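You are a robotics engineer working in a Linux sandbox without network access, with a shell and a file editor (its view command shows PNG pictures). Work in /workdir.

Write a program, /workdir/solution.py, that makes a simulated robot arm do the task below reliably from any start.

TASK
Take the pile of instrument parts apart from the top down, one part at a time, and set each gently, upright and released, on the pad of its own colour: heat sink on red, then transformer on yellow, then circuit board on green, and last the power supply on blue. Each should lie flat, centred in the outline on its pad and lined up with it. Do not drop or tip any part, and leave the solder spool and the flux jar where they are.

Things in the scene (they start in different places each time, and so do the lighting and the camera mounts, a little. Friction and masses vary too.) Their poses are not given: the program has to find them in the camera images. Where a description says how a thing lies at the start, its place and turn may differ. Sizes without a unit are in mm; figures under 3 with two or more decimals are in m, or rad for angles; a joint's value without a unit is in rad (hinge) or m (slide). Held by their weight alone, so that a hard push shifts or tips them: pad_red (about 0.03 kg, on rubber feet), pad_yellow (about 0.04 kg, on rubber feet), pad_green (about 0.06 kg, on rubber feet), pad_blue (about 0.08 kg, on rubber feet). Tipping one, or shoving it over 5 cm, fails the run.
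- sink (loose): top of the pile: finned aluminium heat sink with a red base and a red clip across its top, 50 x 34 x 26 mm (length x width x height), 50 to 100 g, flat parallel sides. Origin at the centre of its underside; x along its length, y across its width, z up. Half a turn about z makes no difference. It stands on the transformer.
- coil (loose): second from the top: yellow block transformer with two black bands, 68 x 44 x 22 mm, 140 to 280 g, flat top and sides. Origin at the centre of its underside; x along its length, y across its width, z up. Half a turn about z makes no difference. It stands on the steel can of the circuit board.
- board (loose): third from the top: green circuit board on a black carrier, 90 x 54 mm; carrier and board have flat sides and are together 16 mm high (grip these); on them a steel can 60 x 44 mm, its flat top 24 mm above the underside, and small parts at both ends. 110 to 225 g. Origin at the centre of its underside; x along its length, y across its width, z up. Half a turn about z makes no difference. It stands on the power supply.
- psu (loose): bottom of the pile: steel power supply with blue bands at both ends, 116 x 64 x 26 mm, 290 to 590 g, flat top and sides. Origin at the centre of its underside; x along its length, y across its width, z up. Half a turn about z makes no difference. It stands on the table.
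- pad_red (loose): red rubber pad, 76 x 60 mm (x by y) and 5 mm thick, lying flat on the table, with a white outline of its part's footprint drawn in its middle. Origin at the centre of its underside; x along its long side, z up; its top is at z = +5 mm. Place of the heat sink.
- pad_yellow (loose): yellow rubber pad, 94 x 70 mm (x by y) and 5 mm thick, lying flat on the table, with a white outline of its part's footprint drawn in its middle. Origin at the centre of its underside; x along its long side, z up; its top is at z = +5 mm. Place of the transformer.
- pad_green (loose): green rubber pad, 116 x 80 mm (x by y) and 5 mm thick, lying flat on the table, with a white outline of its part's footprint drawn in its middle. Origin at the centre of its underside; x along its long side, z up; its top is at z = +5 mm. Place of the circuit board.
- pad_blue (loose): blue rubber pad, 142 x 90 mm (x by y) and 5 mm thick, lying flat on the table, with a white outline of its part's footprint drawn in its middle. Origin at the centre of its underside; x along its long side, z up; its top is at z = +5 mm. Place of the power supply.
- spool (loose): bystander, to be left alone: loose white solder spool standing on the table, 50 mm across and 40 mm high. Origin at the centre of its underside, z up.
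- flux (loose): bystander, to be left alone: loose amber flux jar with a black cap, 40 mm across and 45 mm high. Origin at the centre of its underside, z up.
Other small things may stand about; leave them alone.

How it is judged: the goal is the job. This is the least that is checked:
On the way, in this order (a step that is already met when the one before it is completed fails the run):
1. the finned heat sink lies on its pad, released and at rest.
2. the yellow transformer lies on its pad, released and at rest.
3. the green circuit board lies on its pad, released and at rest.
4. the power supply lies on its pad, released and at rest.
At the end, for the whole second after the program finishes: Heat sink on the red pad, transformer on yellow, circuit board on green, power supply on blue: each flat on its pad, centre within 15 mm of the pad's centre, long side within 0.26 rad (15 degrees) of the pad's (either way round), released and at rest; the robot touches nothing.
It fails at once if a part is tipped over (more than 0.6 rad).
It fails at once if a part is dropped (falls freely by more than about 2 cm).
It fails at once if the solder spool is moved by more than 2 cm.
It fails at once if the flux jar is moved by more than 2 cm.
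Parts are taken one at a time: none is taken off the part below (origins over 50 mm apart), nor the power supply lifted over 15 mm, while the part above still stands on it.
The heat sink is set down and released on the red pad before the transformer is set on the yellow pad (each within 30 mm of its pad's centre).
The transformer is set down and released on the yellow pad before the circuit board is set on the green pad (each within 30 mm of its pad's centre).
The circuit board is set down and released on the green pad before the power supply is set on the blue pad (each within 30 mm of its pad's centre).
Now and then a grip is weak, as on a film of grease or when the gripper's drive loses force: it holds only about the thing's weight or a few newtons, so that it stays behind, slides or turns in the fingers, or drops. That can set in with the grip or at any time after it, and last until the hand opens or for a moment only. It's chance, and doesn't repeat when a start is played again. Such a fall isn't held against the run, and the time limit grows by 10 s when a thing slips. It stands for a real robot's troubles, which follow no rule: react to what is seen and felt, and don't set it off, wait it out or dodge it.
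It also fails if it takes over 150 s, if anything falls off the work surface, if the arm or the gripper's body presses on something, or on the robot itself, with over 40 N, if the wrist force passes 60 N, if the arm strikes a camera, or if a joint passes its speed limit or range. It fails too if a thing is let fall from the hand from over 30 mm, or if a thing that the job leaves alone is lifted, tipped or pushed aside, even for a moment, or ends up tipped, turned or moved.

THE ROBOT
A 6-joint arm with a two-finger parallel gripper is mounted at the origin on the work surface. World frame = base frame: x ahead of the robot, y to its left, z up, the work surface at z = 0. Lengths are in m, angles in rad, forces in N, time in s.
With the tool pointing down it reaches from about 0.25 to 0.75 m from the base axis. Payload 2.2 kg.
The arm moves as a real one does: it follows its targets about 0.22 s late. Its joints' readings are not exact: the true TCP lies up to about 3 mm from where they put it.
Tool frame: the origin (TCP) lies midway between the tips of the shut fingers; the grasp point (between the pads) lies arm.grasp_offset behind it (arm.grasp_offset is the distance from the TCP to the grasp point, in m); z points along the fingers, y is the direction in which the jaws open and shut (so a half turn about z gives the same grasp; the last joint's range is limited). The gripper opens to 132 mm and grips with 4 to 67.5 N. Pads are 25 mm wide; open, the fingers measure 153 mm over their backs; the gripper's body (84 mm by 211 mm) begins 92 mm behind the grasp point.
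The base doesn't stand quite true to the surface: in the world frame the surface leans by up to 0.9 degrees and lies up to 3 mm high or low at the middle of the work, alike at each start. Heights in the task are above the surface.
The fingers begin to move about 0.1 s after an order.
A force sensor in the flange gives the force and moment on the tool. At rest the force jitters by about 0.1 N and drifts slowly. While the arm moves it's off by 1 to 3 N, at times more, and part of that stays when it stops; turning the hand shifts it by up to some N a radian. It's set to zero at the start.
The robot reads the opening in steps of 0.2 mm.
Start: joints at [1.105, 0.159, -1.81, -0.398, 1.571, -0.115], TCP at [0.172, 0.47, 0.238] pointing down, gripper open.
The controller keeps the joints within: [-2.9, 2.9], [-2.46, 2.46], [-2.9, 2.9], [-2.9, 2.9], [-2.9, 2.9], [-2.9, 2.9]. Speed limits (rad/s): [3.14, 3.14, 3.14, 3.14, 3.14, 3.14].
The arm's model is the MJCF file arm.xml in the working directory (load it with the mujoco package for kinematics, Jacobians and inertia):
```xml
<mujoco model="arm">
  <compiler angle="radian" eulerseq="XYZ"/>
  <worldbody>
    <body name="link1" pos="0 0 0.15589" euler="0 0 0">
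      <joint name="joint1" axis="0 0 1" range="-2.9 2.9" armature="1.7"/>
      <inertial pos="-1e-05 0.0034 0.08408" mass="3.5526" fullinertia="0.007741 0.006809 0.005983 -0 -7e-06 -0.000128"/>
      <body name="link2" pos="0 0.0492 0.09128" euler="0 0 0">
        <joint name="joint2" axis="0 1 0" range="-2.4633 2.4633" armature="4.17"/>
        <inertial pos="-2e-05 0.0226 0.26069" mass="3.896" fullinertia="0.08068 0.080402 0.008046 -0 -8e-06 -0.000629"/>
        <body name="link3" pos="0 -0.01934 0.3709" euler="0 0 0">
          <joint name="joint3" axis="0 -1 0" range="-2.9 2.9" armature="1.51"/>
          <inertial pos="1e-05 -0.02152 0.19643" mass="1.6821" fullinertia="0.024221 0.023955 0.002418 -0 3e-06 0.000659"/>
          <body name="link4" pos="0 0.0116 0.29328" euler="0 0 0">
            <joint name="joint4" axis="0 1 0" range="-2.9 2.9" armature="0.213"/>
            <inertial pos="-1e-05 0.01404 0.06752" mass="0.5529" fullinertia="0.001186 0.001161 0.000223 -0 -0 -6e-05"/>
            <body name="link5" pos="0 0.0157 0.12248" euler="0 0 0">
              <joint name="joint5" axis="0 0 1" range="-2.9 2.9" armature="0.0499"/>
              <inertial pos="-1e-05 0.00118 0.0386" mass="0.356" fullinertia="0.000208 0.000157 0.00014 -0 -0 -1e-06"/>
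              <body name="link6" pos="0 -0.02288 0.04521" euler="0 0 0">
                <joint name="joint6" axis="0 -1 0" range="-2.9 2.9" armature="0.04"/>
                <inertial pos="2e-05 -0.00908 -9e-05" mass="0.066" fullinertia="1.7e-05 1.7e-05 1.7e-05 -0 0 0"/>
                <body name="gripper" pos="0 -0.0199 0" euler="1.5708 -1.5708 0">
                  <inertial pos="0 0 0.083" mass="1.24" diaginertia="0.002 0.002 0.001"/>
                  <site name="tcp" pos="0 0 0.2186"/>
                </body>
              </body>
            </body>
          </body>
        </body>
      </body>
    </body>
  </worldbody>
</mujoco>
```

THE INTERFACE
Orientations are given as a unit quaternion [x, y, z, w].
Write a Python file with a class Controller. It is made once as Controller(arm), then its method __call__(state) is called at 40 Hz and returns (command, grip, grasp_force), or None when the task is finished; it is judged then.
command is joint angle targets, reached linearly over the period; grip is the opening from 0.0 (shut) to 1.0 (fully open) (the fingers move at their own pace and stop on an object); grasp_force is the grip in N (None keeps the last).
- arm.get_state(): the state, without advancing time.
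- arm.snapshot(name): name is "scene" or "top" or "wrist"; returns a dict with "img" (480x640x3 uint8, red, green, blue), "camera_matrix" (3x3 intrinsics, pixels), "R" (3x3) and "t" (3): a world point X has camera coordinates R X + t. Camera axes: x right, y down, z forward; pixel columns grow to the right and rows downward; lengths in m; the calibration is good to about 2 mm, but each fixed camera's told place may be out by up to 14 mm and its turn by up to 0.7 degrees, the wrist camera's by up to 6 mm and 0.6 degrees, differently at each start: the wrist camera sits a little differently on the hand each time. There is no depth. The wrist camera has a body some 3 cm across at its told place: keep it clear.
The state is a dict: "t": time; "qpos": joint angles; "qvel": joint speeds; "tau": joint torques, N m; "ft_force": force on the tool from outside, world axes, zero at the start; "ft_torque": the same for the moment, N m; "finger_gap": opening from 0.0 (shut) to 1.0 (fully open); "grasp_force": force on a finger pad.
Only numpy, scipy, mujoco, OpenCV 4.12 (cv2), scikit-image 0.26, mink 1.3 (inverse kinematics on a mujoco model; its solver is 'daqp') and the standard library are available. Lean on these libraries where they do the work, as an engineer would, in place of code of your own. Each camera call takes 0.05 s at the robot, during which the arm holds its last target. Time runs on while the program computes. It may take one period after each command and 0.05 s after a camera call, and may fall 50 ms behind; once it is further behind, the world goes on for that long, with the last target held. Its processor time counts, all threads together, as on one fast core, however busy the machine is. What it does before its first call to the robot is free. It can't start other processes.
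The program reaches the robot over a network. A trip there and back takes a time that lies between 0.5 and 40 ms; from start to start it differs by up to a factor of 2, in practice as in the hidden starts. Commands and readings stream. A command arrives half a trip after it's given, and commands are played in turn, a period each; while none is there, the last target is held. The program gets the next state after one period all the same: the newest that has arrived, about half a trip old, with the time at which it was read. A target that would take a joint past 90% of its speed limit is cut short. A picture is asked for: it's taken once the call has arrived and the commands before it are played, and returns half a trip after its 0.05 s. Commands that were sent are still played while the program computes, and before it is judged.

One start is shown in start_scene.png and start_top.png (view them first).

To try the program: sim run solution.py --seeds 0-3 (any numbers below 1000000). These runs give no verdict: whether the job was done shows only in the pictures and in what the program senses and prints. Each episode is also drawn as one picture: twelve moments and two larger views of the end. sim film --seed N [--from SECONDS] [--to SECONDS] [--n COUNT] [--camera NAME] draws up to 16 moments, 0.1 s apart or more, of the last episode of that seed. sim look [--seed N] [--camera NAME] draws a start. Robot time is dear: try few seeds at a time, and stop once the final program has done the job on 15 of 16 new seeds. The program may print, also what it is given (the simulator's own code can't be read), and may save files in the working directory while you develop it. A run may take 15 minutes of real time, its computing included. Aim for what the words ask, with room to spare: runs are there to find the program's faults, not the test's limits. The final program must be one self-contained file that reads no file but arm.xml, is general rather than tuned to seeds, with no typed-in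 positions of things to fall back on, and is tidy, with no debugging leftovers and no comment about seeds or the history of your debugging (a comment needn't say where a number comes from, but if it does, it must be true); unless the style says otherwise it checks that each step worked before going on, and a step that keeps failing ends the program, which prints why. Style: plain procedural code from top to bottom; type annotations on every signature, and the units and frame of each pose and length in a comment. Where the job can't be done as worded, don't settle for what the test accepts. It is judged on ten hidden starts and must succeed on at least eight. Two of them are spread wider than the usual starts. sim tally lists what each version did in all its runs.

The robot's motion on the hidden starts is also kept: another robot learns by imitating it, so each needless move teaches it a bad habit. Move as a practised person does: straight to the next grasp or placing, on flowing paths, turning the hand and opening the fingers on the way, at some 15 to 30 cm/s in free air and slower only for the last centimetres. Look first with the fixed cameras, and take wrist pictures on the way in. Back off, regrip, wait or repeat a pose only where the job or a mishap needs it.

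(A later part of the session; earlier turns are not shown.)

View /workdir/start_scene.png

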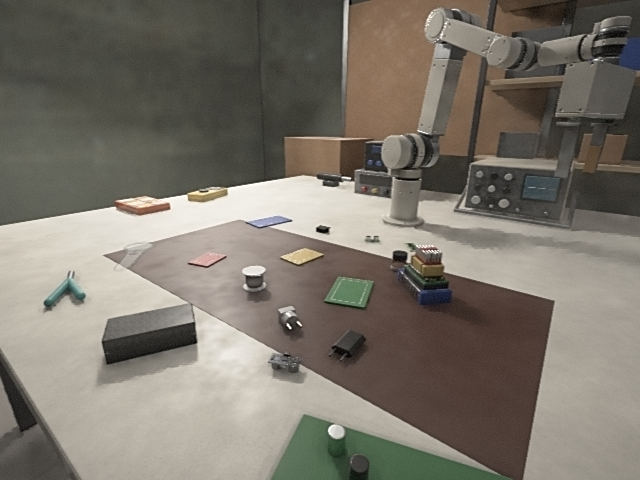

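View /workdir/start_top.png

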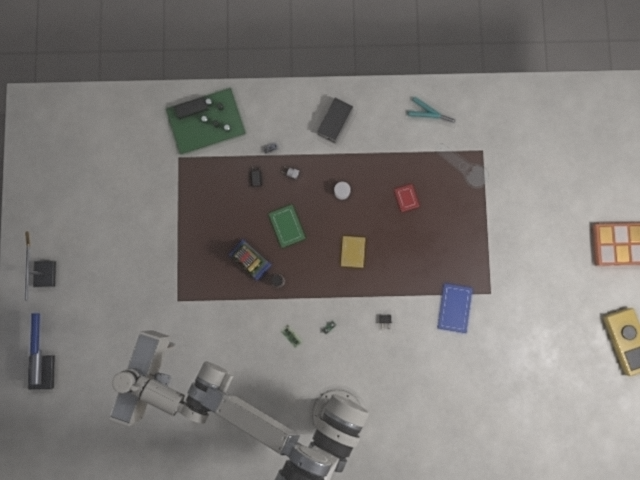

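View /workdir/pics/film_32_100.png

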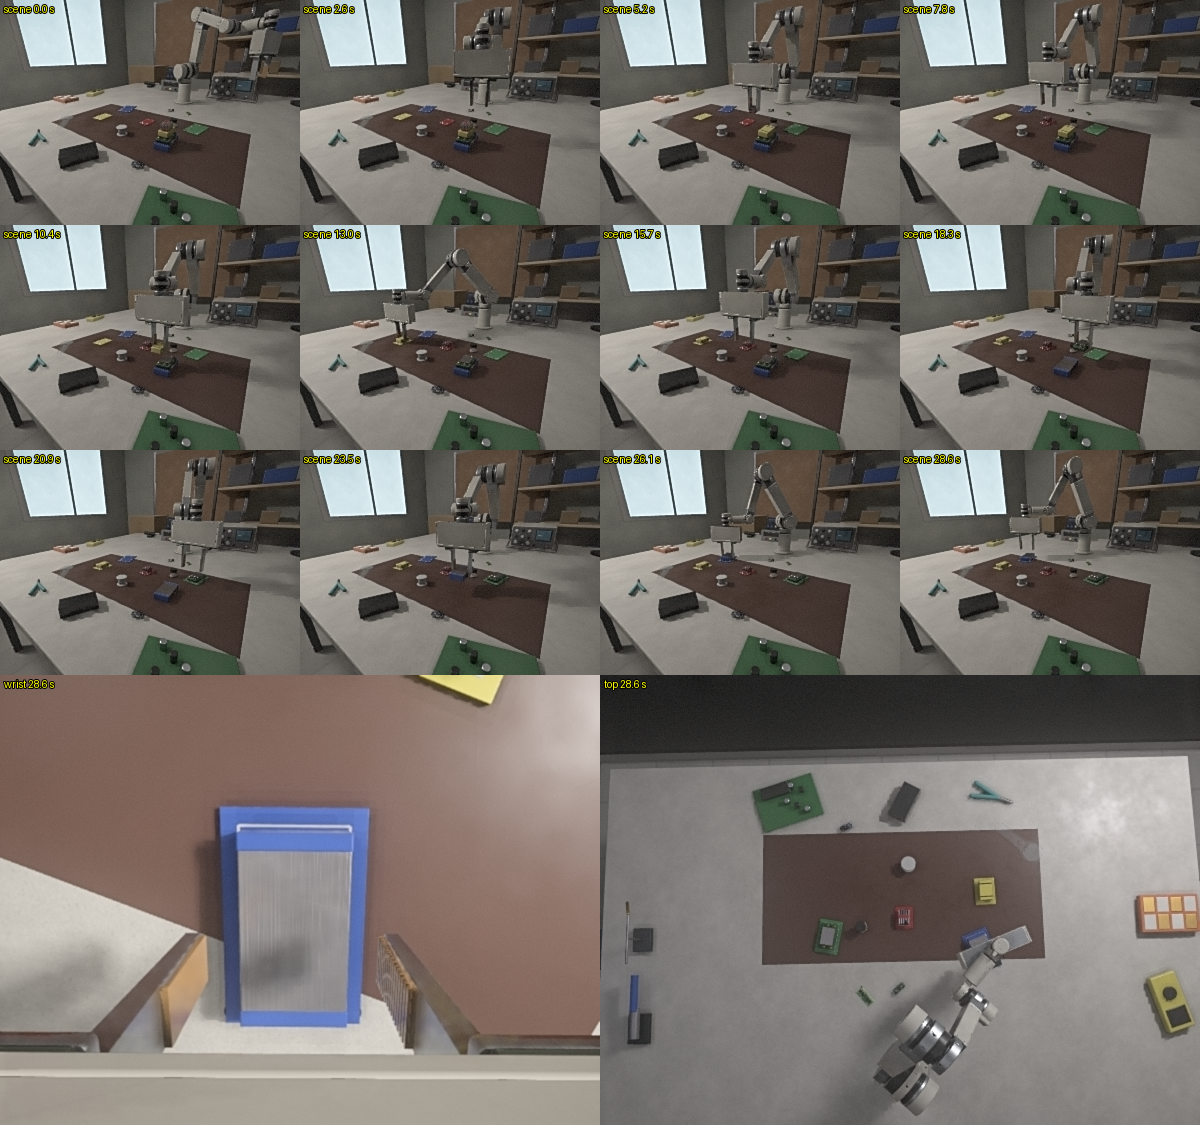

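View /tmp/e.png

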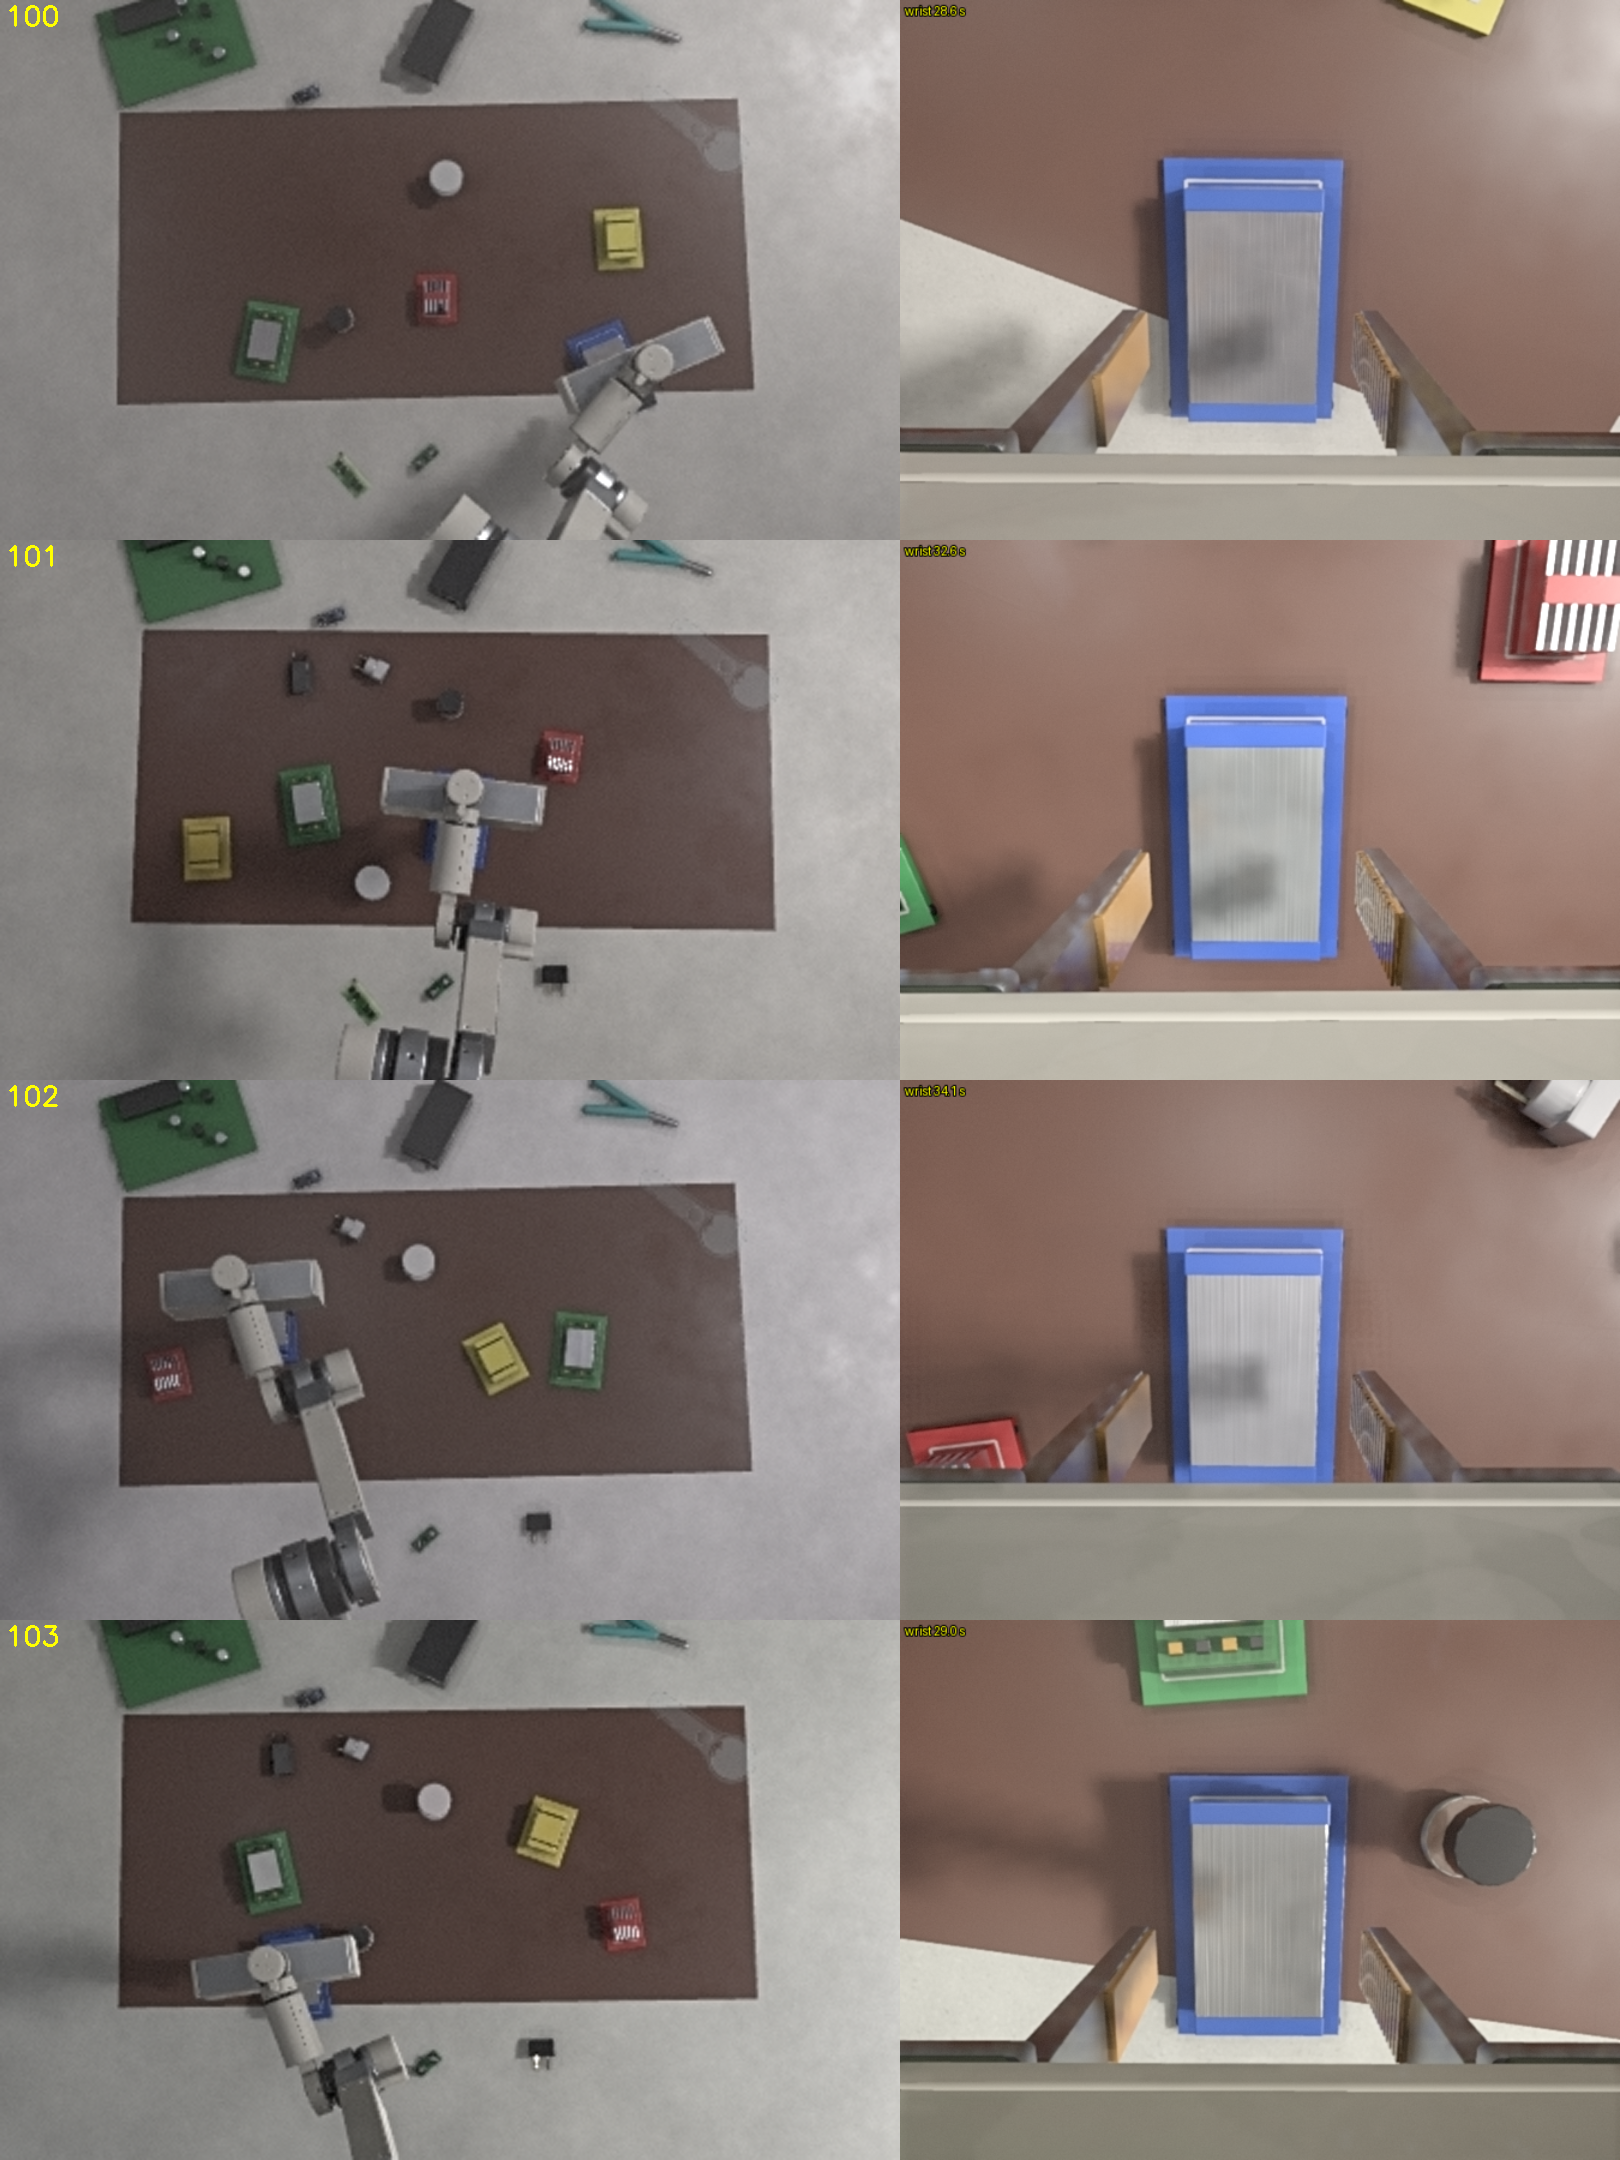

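```bash
cd /workdir && sim run solution.py --seeds 104-107 | sed 's/(forces smoothed.*limit)//' | grep -v "drawn\|printed:"; python dev/ends.py 104 105 106 107; sim tally | tail -2
```

View /tmp/e.png

```text
seed 104: ran (32.31 s, 0.22 s of it while the program computed)
  peaks : {'wrist_N': 5.71, 'joint_speed': 0.36}
    8.4 s, heat sink: placed
    12.8 s, transformer: it slipped out of the fingers
    18.3 s, transformer: placed
    24.6 s, circuit board: placed
    30.2 s, power supply: placed
seed 105: ran (27.25 s, 0.11 s of it while the program computed)
  peaks : {'wrist_N': 4.92, 'joint_speed': 0.51}
    7.2 s, heat sink: placed
    12.7 s, transformer: placed
    18.6 s, circuit board: placed
    25.1 s, power supply: placed
seed 106: ran (31.81 s, 0.12 s of it while the program computed)
  peaks : {'wrist_N': 6.26, 'joint_speed': 0.33}
    9.4 s, heat sink: placed
    15.7 s, transformer: placed
    22.6 s, circuit board: placed
    29.7 s, power supply: placed
seed 107: ran (32.36 s, 0.24 s of it while the program computed)
  peaks : {'wrist_N': 6.17, 'joint_speed': 0.35}
    8.9 s, heat sink: placed
    16.7 s, transformer: placed
    23.5 s, circuit board: placed
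    30.2 s, power supply: placed
4 run
version 13, dev/run.py: 1 runs, on seeds 15; peak wrist force 5 N, highest fall 0 mm, largest shift of a thing to be left alone 0 mm
version 14, solution.py as it stands: 8 runs, on seeds 100-107; peak wrist force 12 N, highest fall 0 mm, largest shift of a thing to be left alone 0 mm
```

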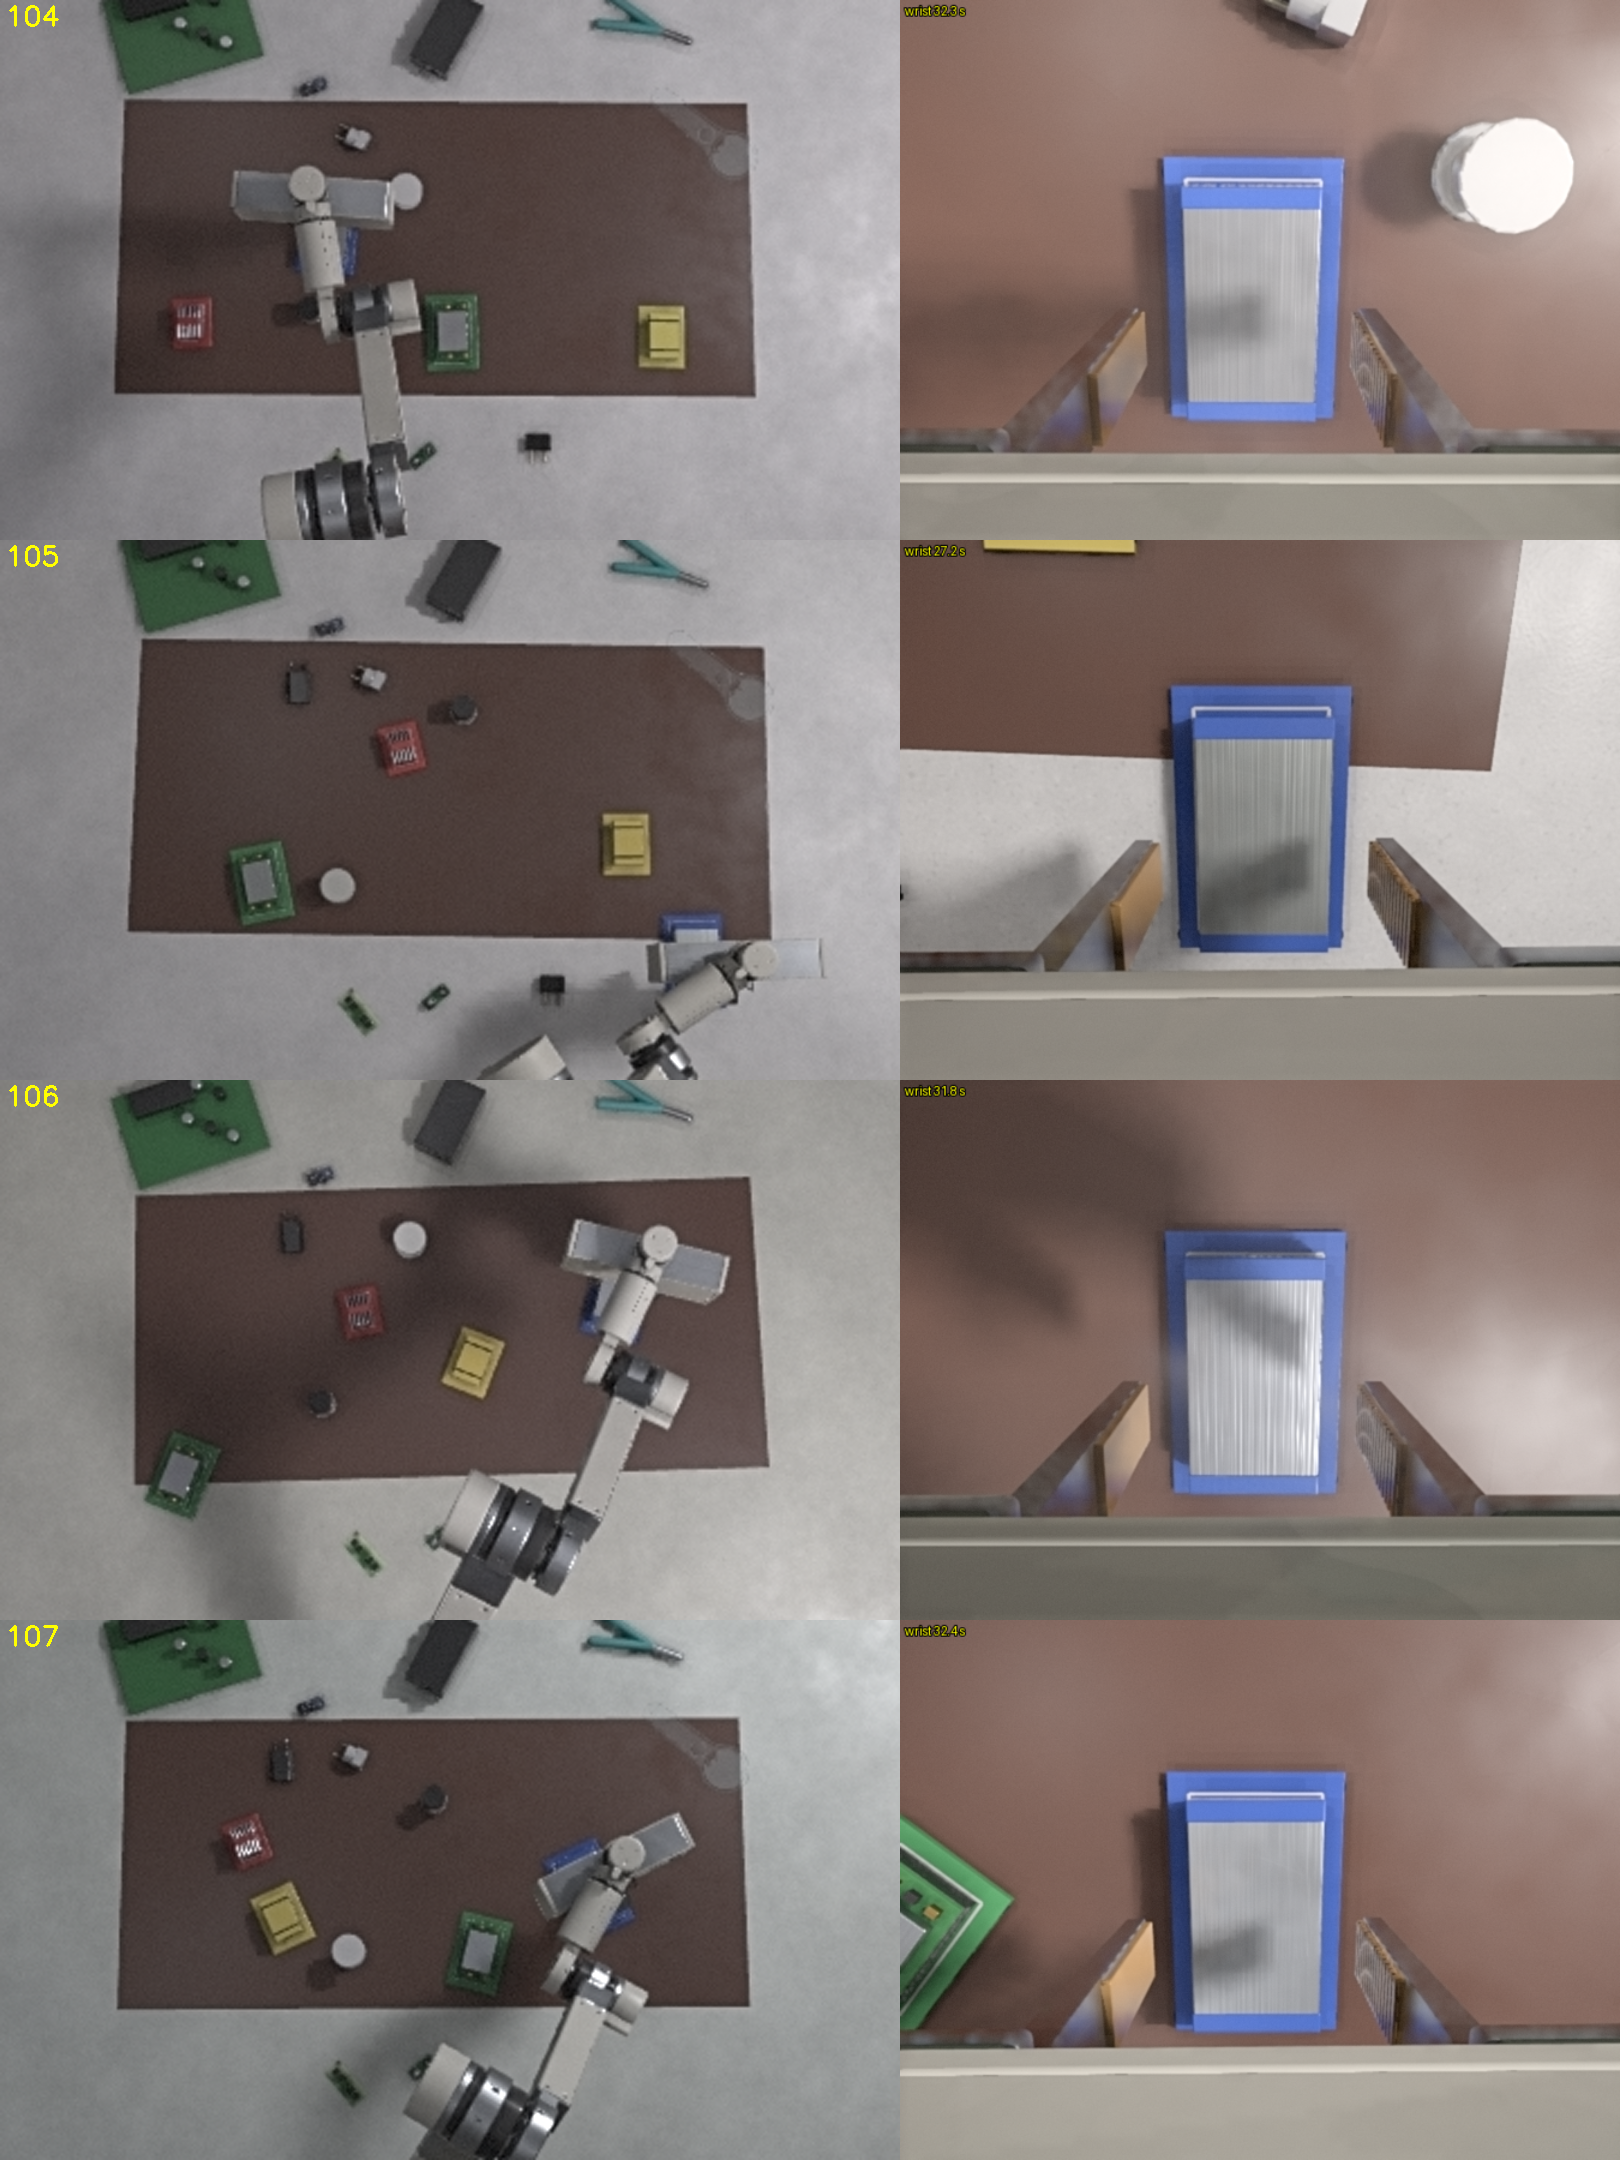

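```bash
cd /workdir && sim run solution.py --seeds 108-111 | sed 's/(forces smoothed.*limit)//' | grep -v "drawn\|printed:"; python dev/ends.py 108 109 110 111; sim tally | tail -1
```

View /tmp/e.png

```text
seed 108: ran (33.12 s, 0.7 s of it while the program computed)
  peaks : {'wrist_N': 5.52, 'joint_speed': 0.26}
    6.7 s, heat sink: placed
    13.5 s, transformer: placed
    21.5 s, circuit board: placed
    31.0 s, power supply: placed
seed 109: ran (30.89 s, 0.55 s of it while the program computed)
  peaks : {'wrist_N': 7.07, 'joint_speed': 0.49}
    4.3 s, heat sink: it slipped out of the fingers
    9.4 s, heat sink: placed
    15.6 s, transformer: placed
    21.7 s, circuit board: placed
    28.8 s, power supply: placed
seed 110: ran (27.49 s, 0.53 s of it while the program computed)
  peaks : {'wrist_N': 6.51, 'joint_speed': 0.32}
    7.8 s, heat sink: placed
    14.0 s, transformer: placed
    19.7 s, circuit board: placed
    25.4 s, power supply: placed
seed 111: ran (25.37 s, 0.23 s of it while the program computed)
  peaks : {'wrist_N': 6.06, 'joint_speed': 0.45}
    7.0 s, heat sink: placed
    12.6 s, transformer: placed
    17.8 s, circuit board: placed
    23.2 s, power supply: placed
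4 run
version 14, solution.py as it stands: 12 runs, on seeds 100-111; peak wrist force 12 N, highest fall 0 mm, largest shift of a thing to be left alone 0 mm
```

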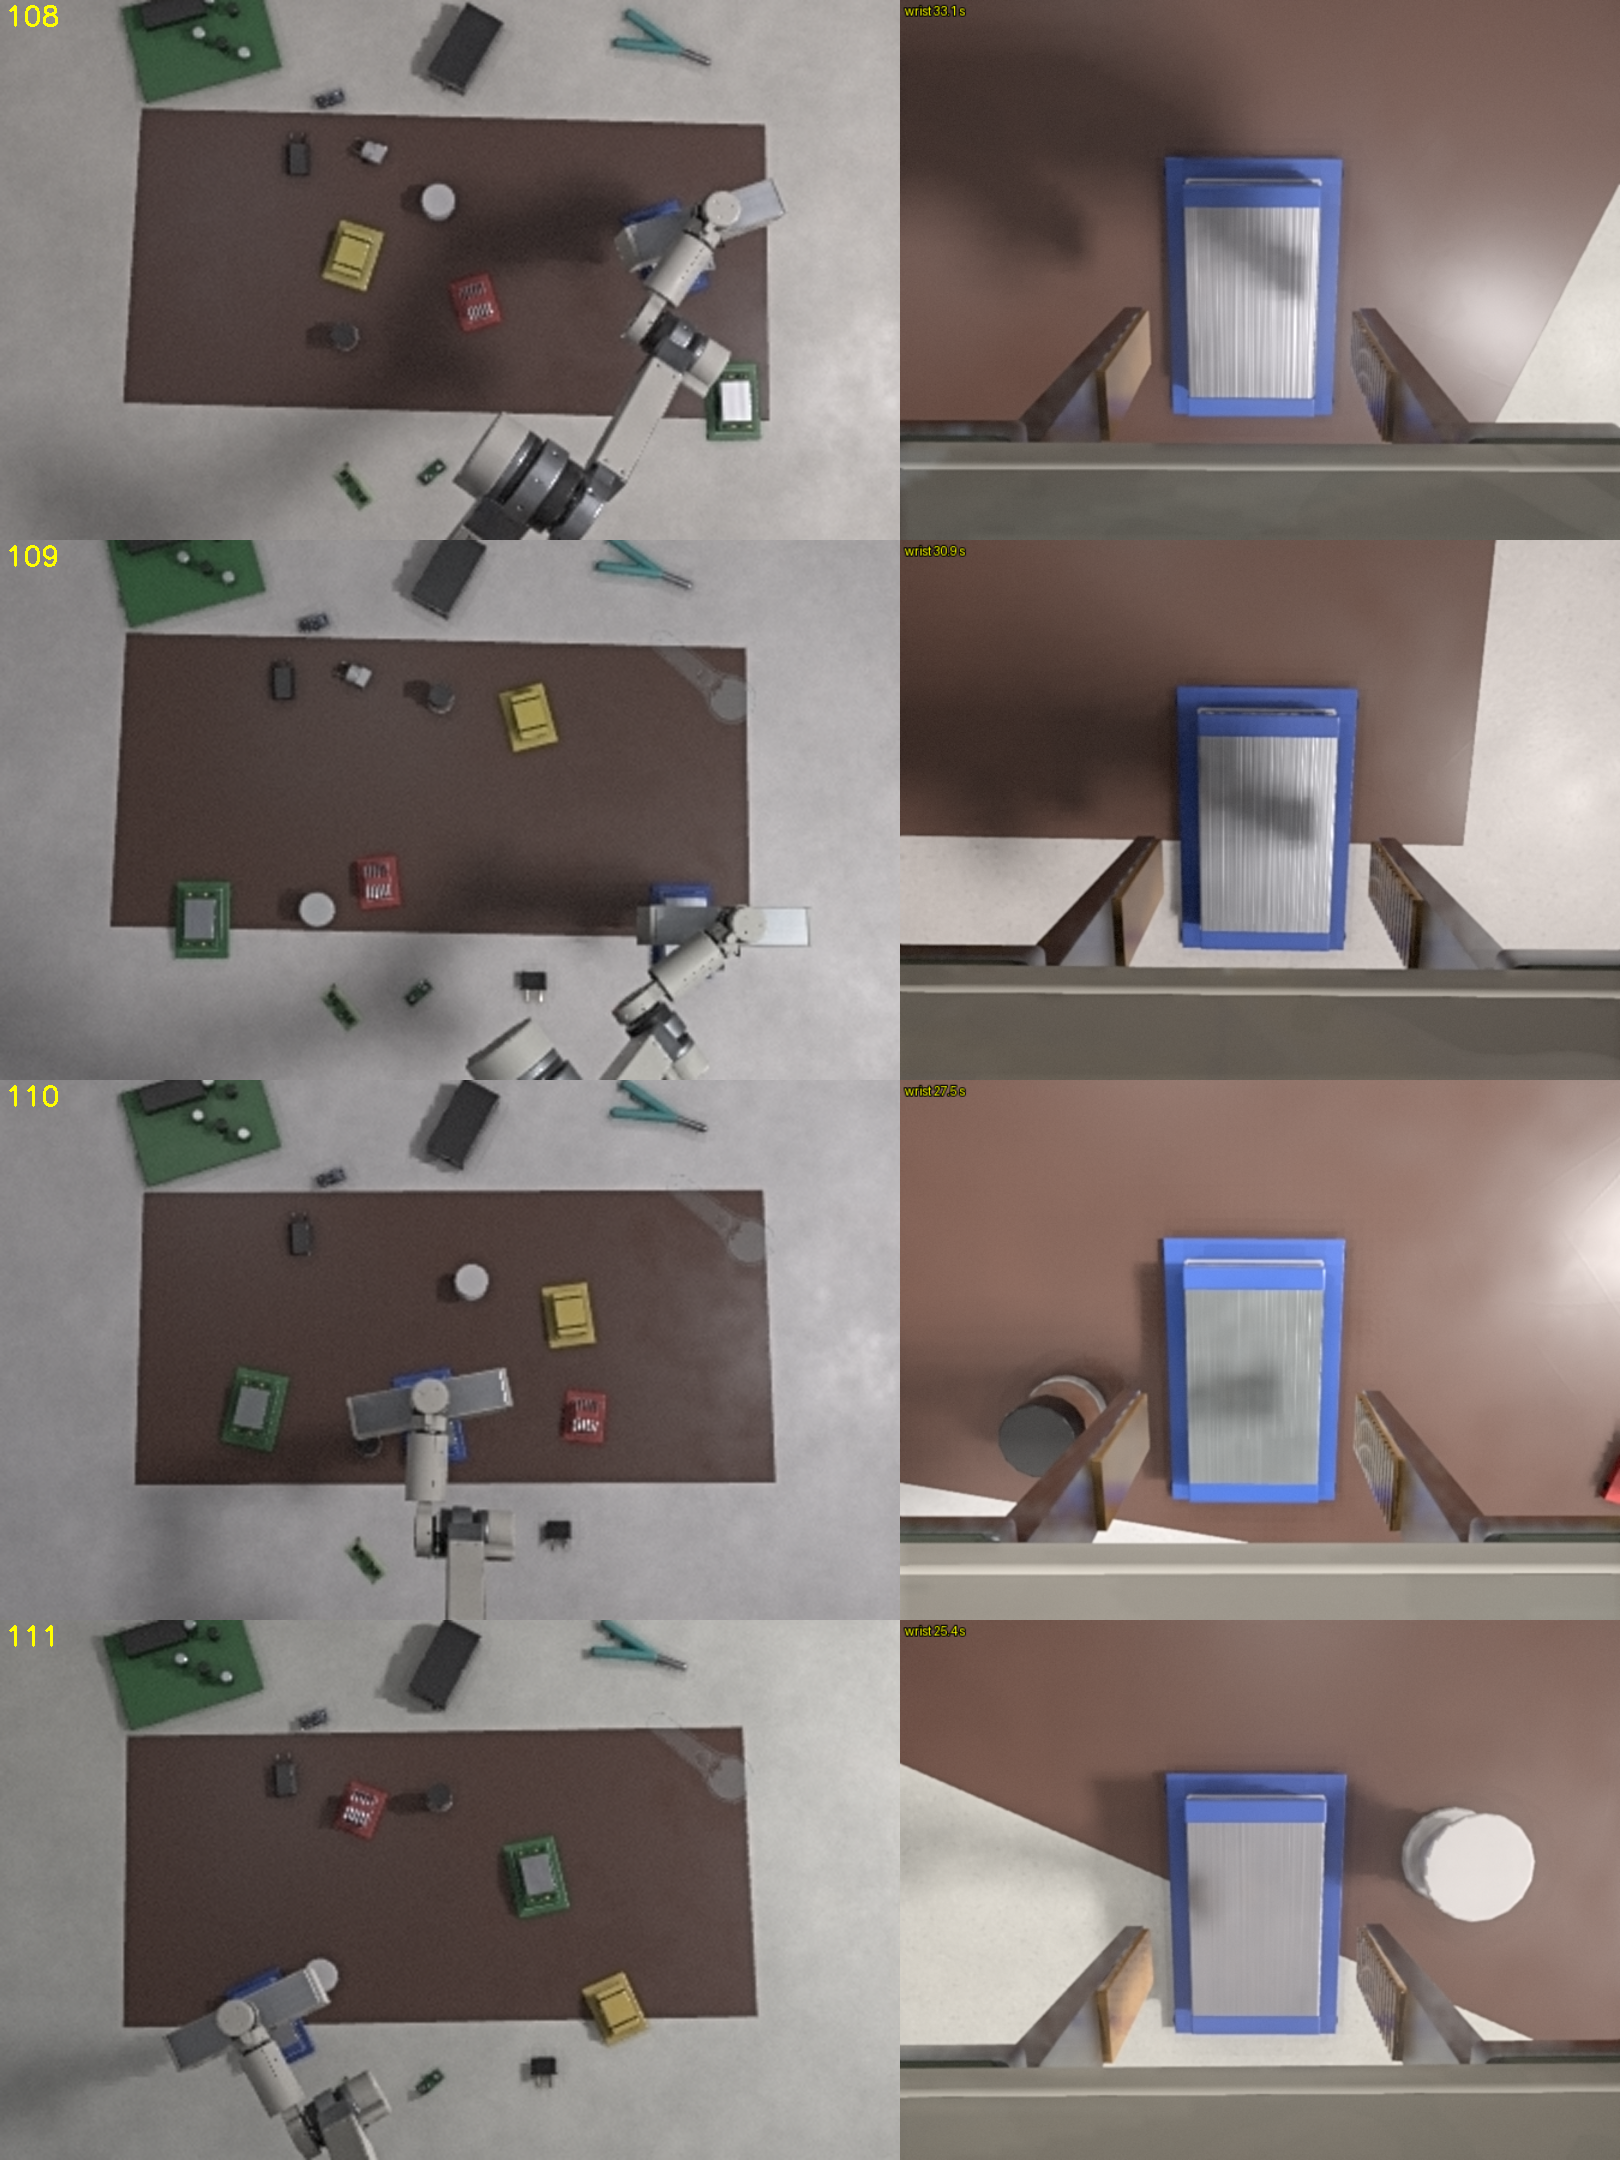

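```bash
cd /workdir && sim run solution.py --seeds 112-115 | sed 's/(forces smoothed.*limit)//' | grep -v "drawn\|printed:"; python dev/ends.py 112 113 114 115; sim tally
```

View /tmp/e.png

```text
seed 112: ran (31.18 s, 0.18 s of it while the program computed)
  peaks : {'wrist_N': 6.55, 'joint_speed': 0.47}
    7.4 s, heat sink: placed
    15.9 s, transformer: placed
    23.2 s, circuit board: placed
    29.0 s, power supply: placed
seed 113: ran (27.53 s, 0.2 s of it while the program computed)
  peaks : {'wrist_N': 11.47, 'joint_speed': 0.33}
    7.3 s, heat sink: placed
    14.0 s, transformer: placed
    20.0 s, circuit board: placed
    25.4 s, power supply: placed
seed 114: ran (33.54 s, 0.22 s of it while the program computed)
  peaks : {'wrist_N': 8.47, 'joint_speed': 0.24}
    10.3 s, heat sink: placed
    18.6 s, transformer: placed
    25.5 s, circuit board: placed
    31.4 s, power supply: placed
seed 115: ran (28.38 s, 0.11 s of it while the program computed)
  peaks : {'wrist_N': 5.23, 'joint_speed': 0.49}
    7.1 s, heat sink: placed
    12.9 s, transformer: placed
    19.8 s, circuit board: placed
    26.2 s, power supply: placed
4 run
versions 1-2: 6 runs
version 3, dev/cal.py: 1 runs, on seeds 1; peak wrist force 39 N, highest fall 0 mm, largest shift of a thing to be left alone 0 mm
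version 4, dev/run.py: 1 runs, on seeds 1; peak wrist force 22 N, highest fall 0 mm, largest shift of a thing to be left alone 0 mm
version 5, dev/run.py: 3 runs, on seeds 1-3; peak wrist force 8 N, highest fall 1 mm, largest shift of a thing to be left alone 0 mm
version 6, dev/run.py: 1 runs, on seeds 4; peak wrist force 20 N, highest fall 0 mm, largest shift of a thing to be left alone 0 mm
version 7, dev/run.py: 1 runs, on seeds 5; peak wrist force 31 N, highest fall 69 mm, largest shift of a thing to be left alone 0 mm
version 8, dev/run.py: 8 runs, on seeds 10-17; peak wrist force 7 N, highest fall 7 mm, largest shift of a thing to be left alone 0 mm
version 9, dev/run.py: 2 runs, on seeds 11,17; peak wrist force 5 N, highest fall 0 mm, largest shift of a thing to be left alone 0 mm
version 10, dev/run.py: 2 runs, on seeds 2-3; peak wrist force 6 N, highest fall 52 mm, largest shift of a thing to be left alone 0 mm
version 11, dev/run.py: 1 runs, on seeds 4; peak wrist force 7 N, highest fall 0 mm, largest shift of a thing to be left alone 0 mm
version 12, dev/run.py: 1 runs, on seeds 12; peak wrist force 22 N, highest fall 17 mm, largest shift of a thing to be left alone 0 mm
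version 13, dev/run.py: 1 runs, on seeds 15; peak wrist force 5 N, highest fall 0 mm, largest shift of a thing to be left alone 0 mm
version 14, solution.py as it stands: 16 runs, on seeds 100-115; peak wrist force 12 N, highest fall 0 mm, largest shift of a thing to be left alone 0 mm
```

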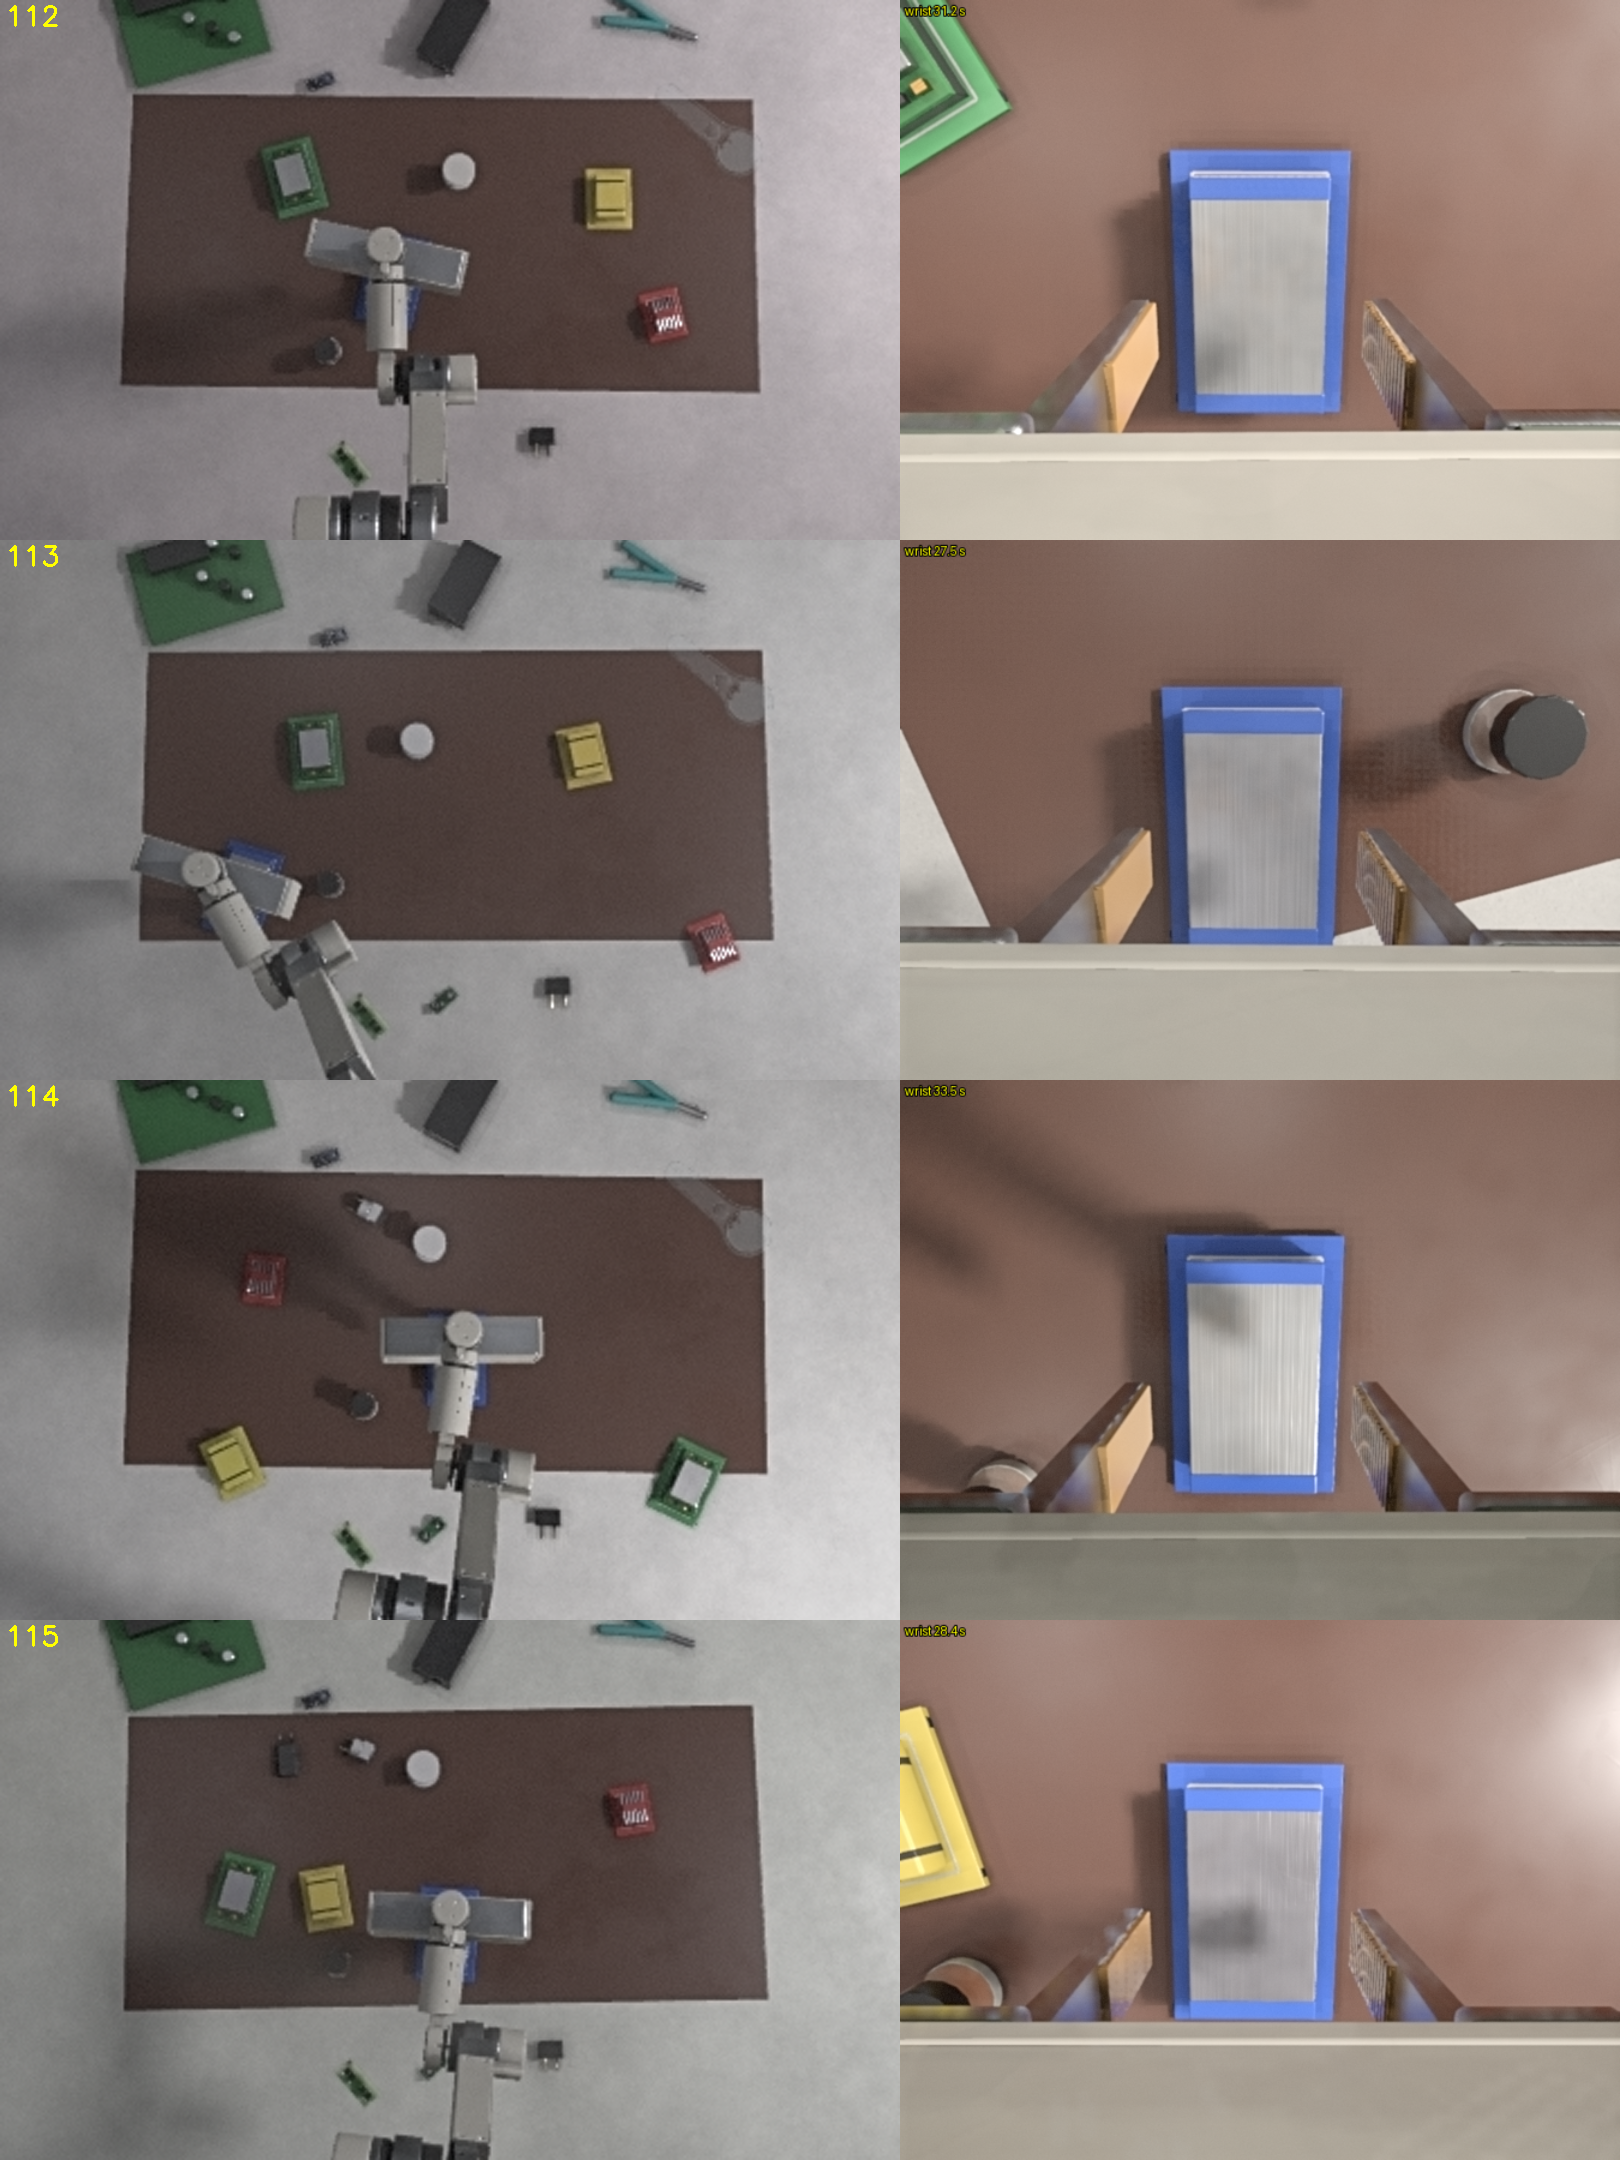

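```bash
cd /workdir && grep -n -i "seed\|debug\|todo\|pickle\|open(\|imwrite" solution.py; grep -n "^import\|^from\|from_xml\|print(" solution.py; wc -l solution.py; sim tally | tail -1
```

```text
13:from collections import deque
14:from collections.abc import Generator, Sequence
15:from dataclasses import dataclass, field
16:from typing import Any, NamedTuple
18:import cv2
19:import mink
20:import mujoco
21:import numpy as np
22:from scipy.spatial.transform import Rotation
439:    model = mujoco.MjModel.from_xml_path("arm.xml")
644:        print("fingers not recognised: using the wrist camera's told place")
861:        print(f"{robot.state['t']:.1f} s, {part.name}: it touched earlier than expected")
930:            print(f"{robot.state['t']:.1f} s, {PARTS[index].name}: {mishap}")
946:            print("something is hidden from the top camera: drawing the arm in")
955:            print(f"{robot.state['t']:.1f} s, {part.name}: placed")
957:        print(f"stopped: {reason}")
973 solution.py
version 14, solution.py as it stands: 16 runs, on seeds 100-115; peak wrist force 12 N, highest fall 0 mm, largest shift of a thing to be left alone 0 mm
```

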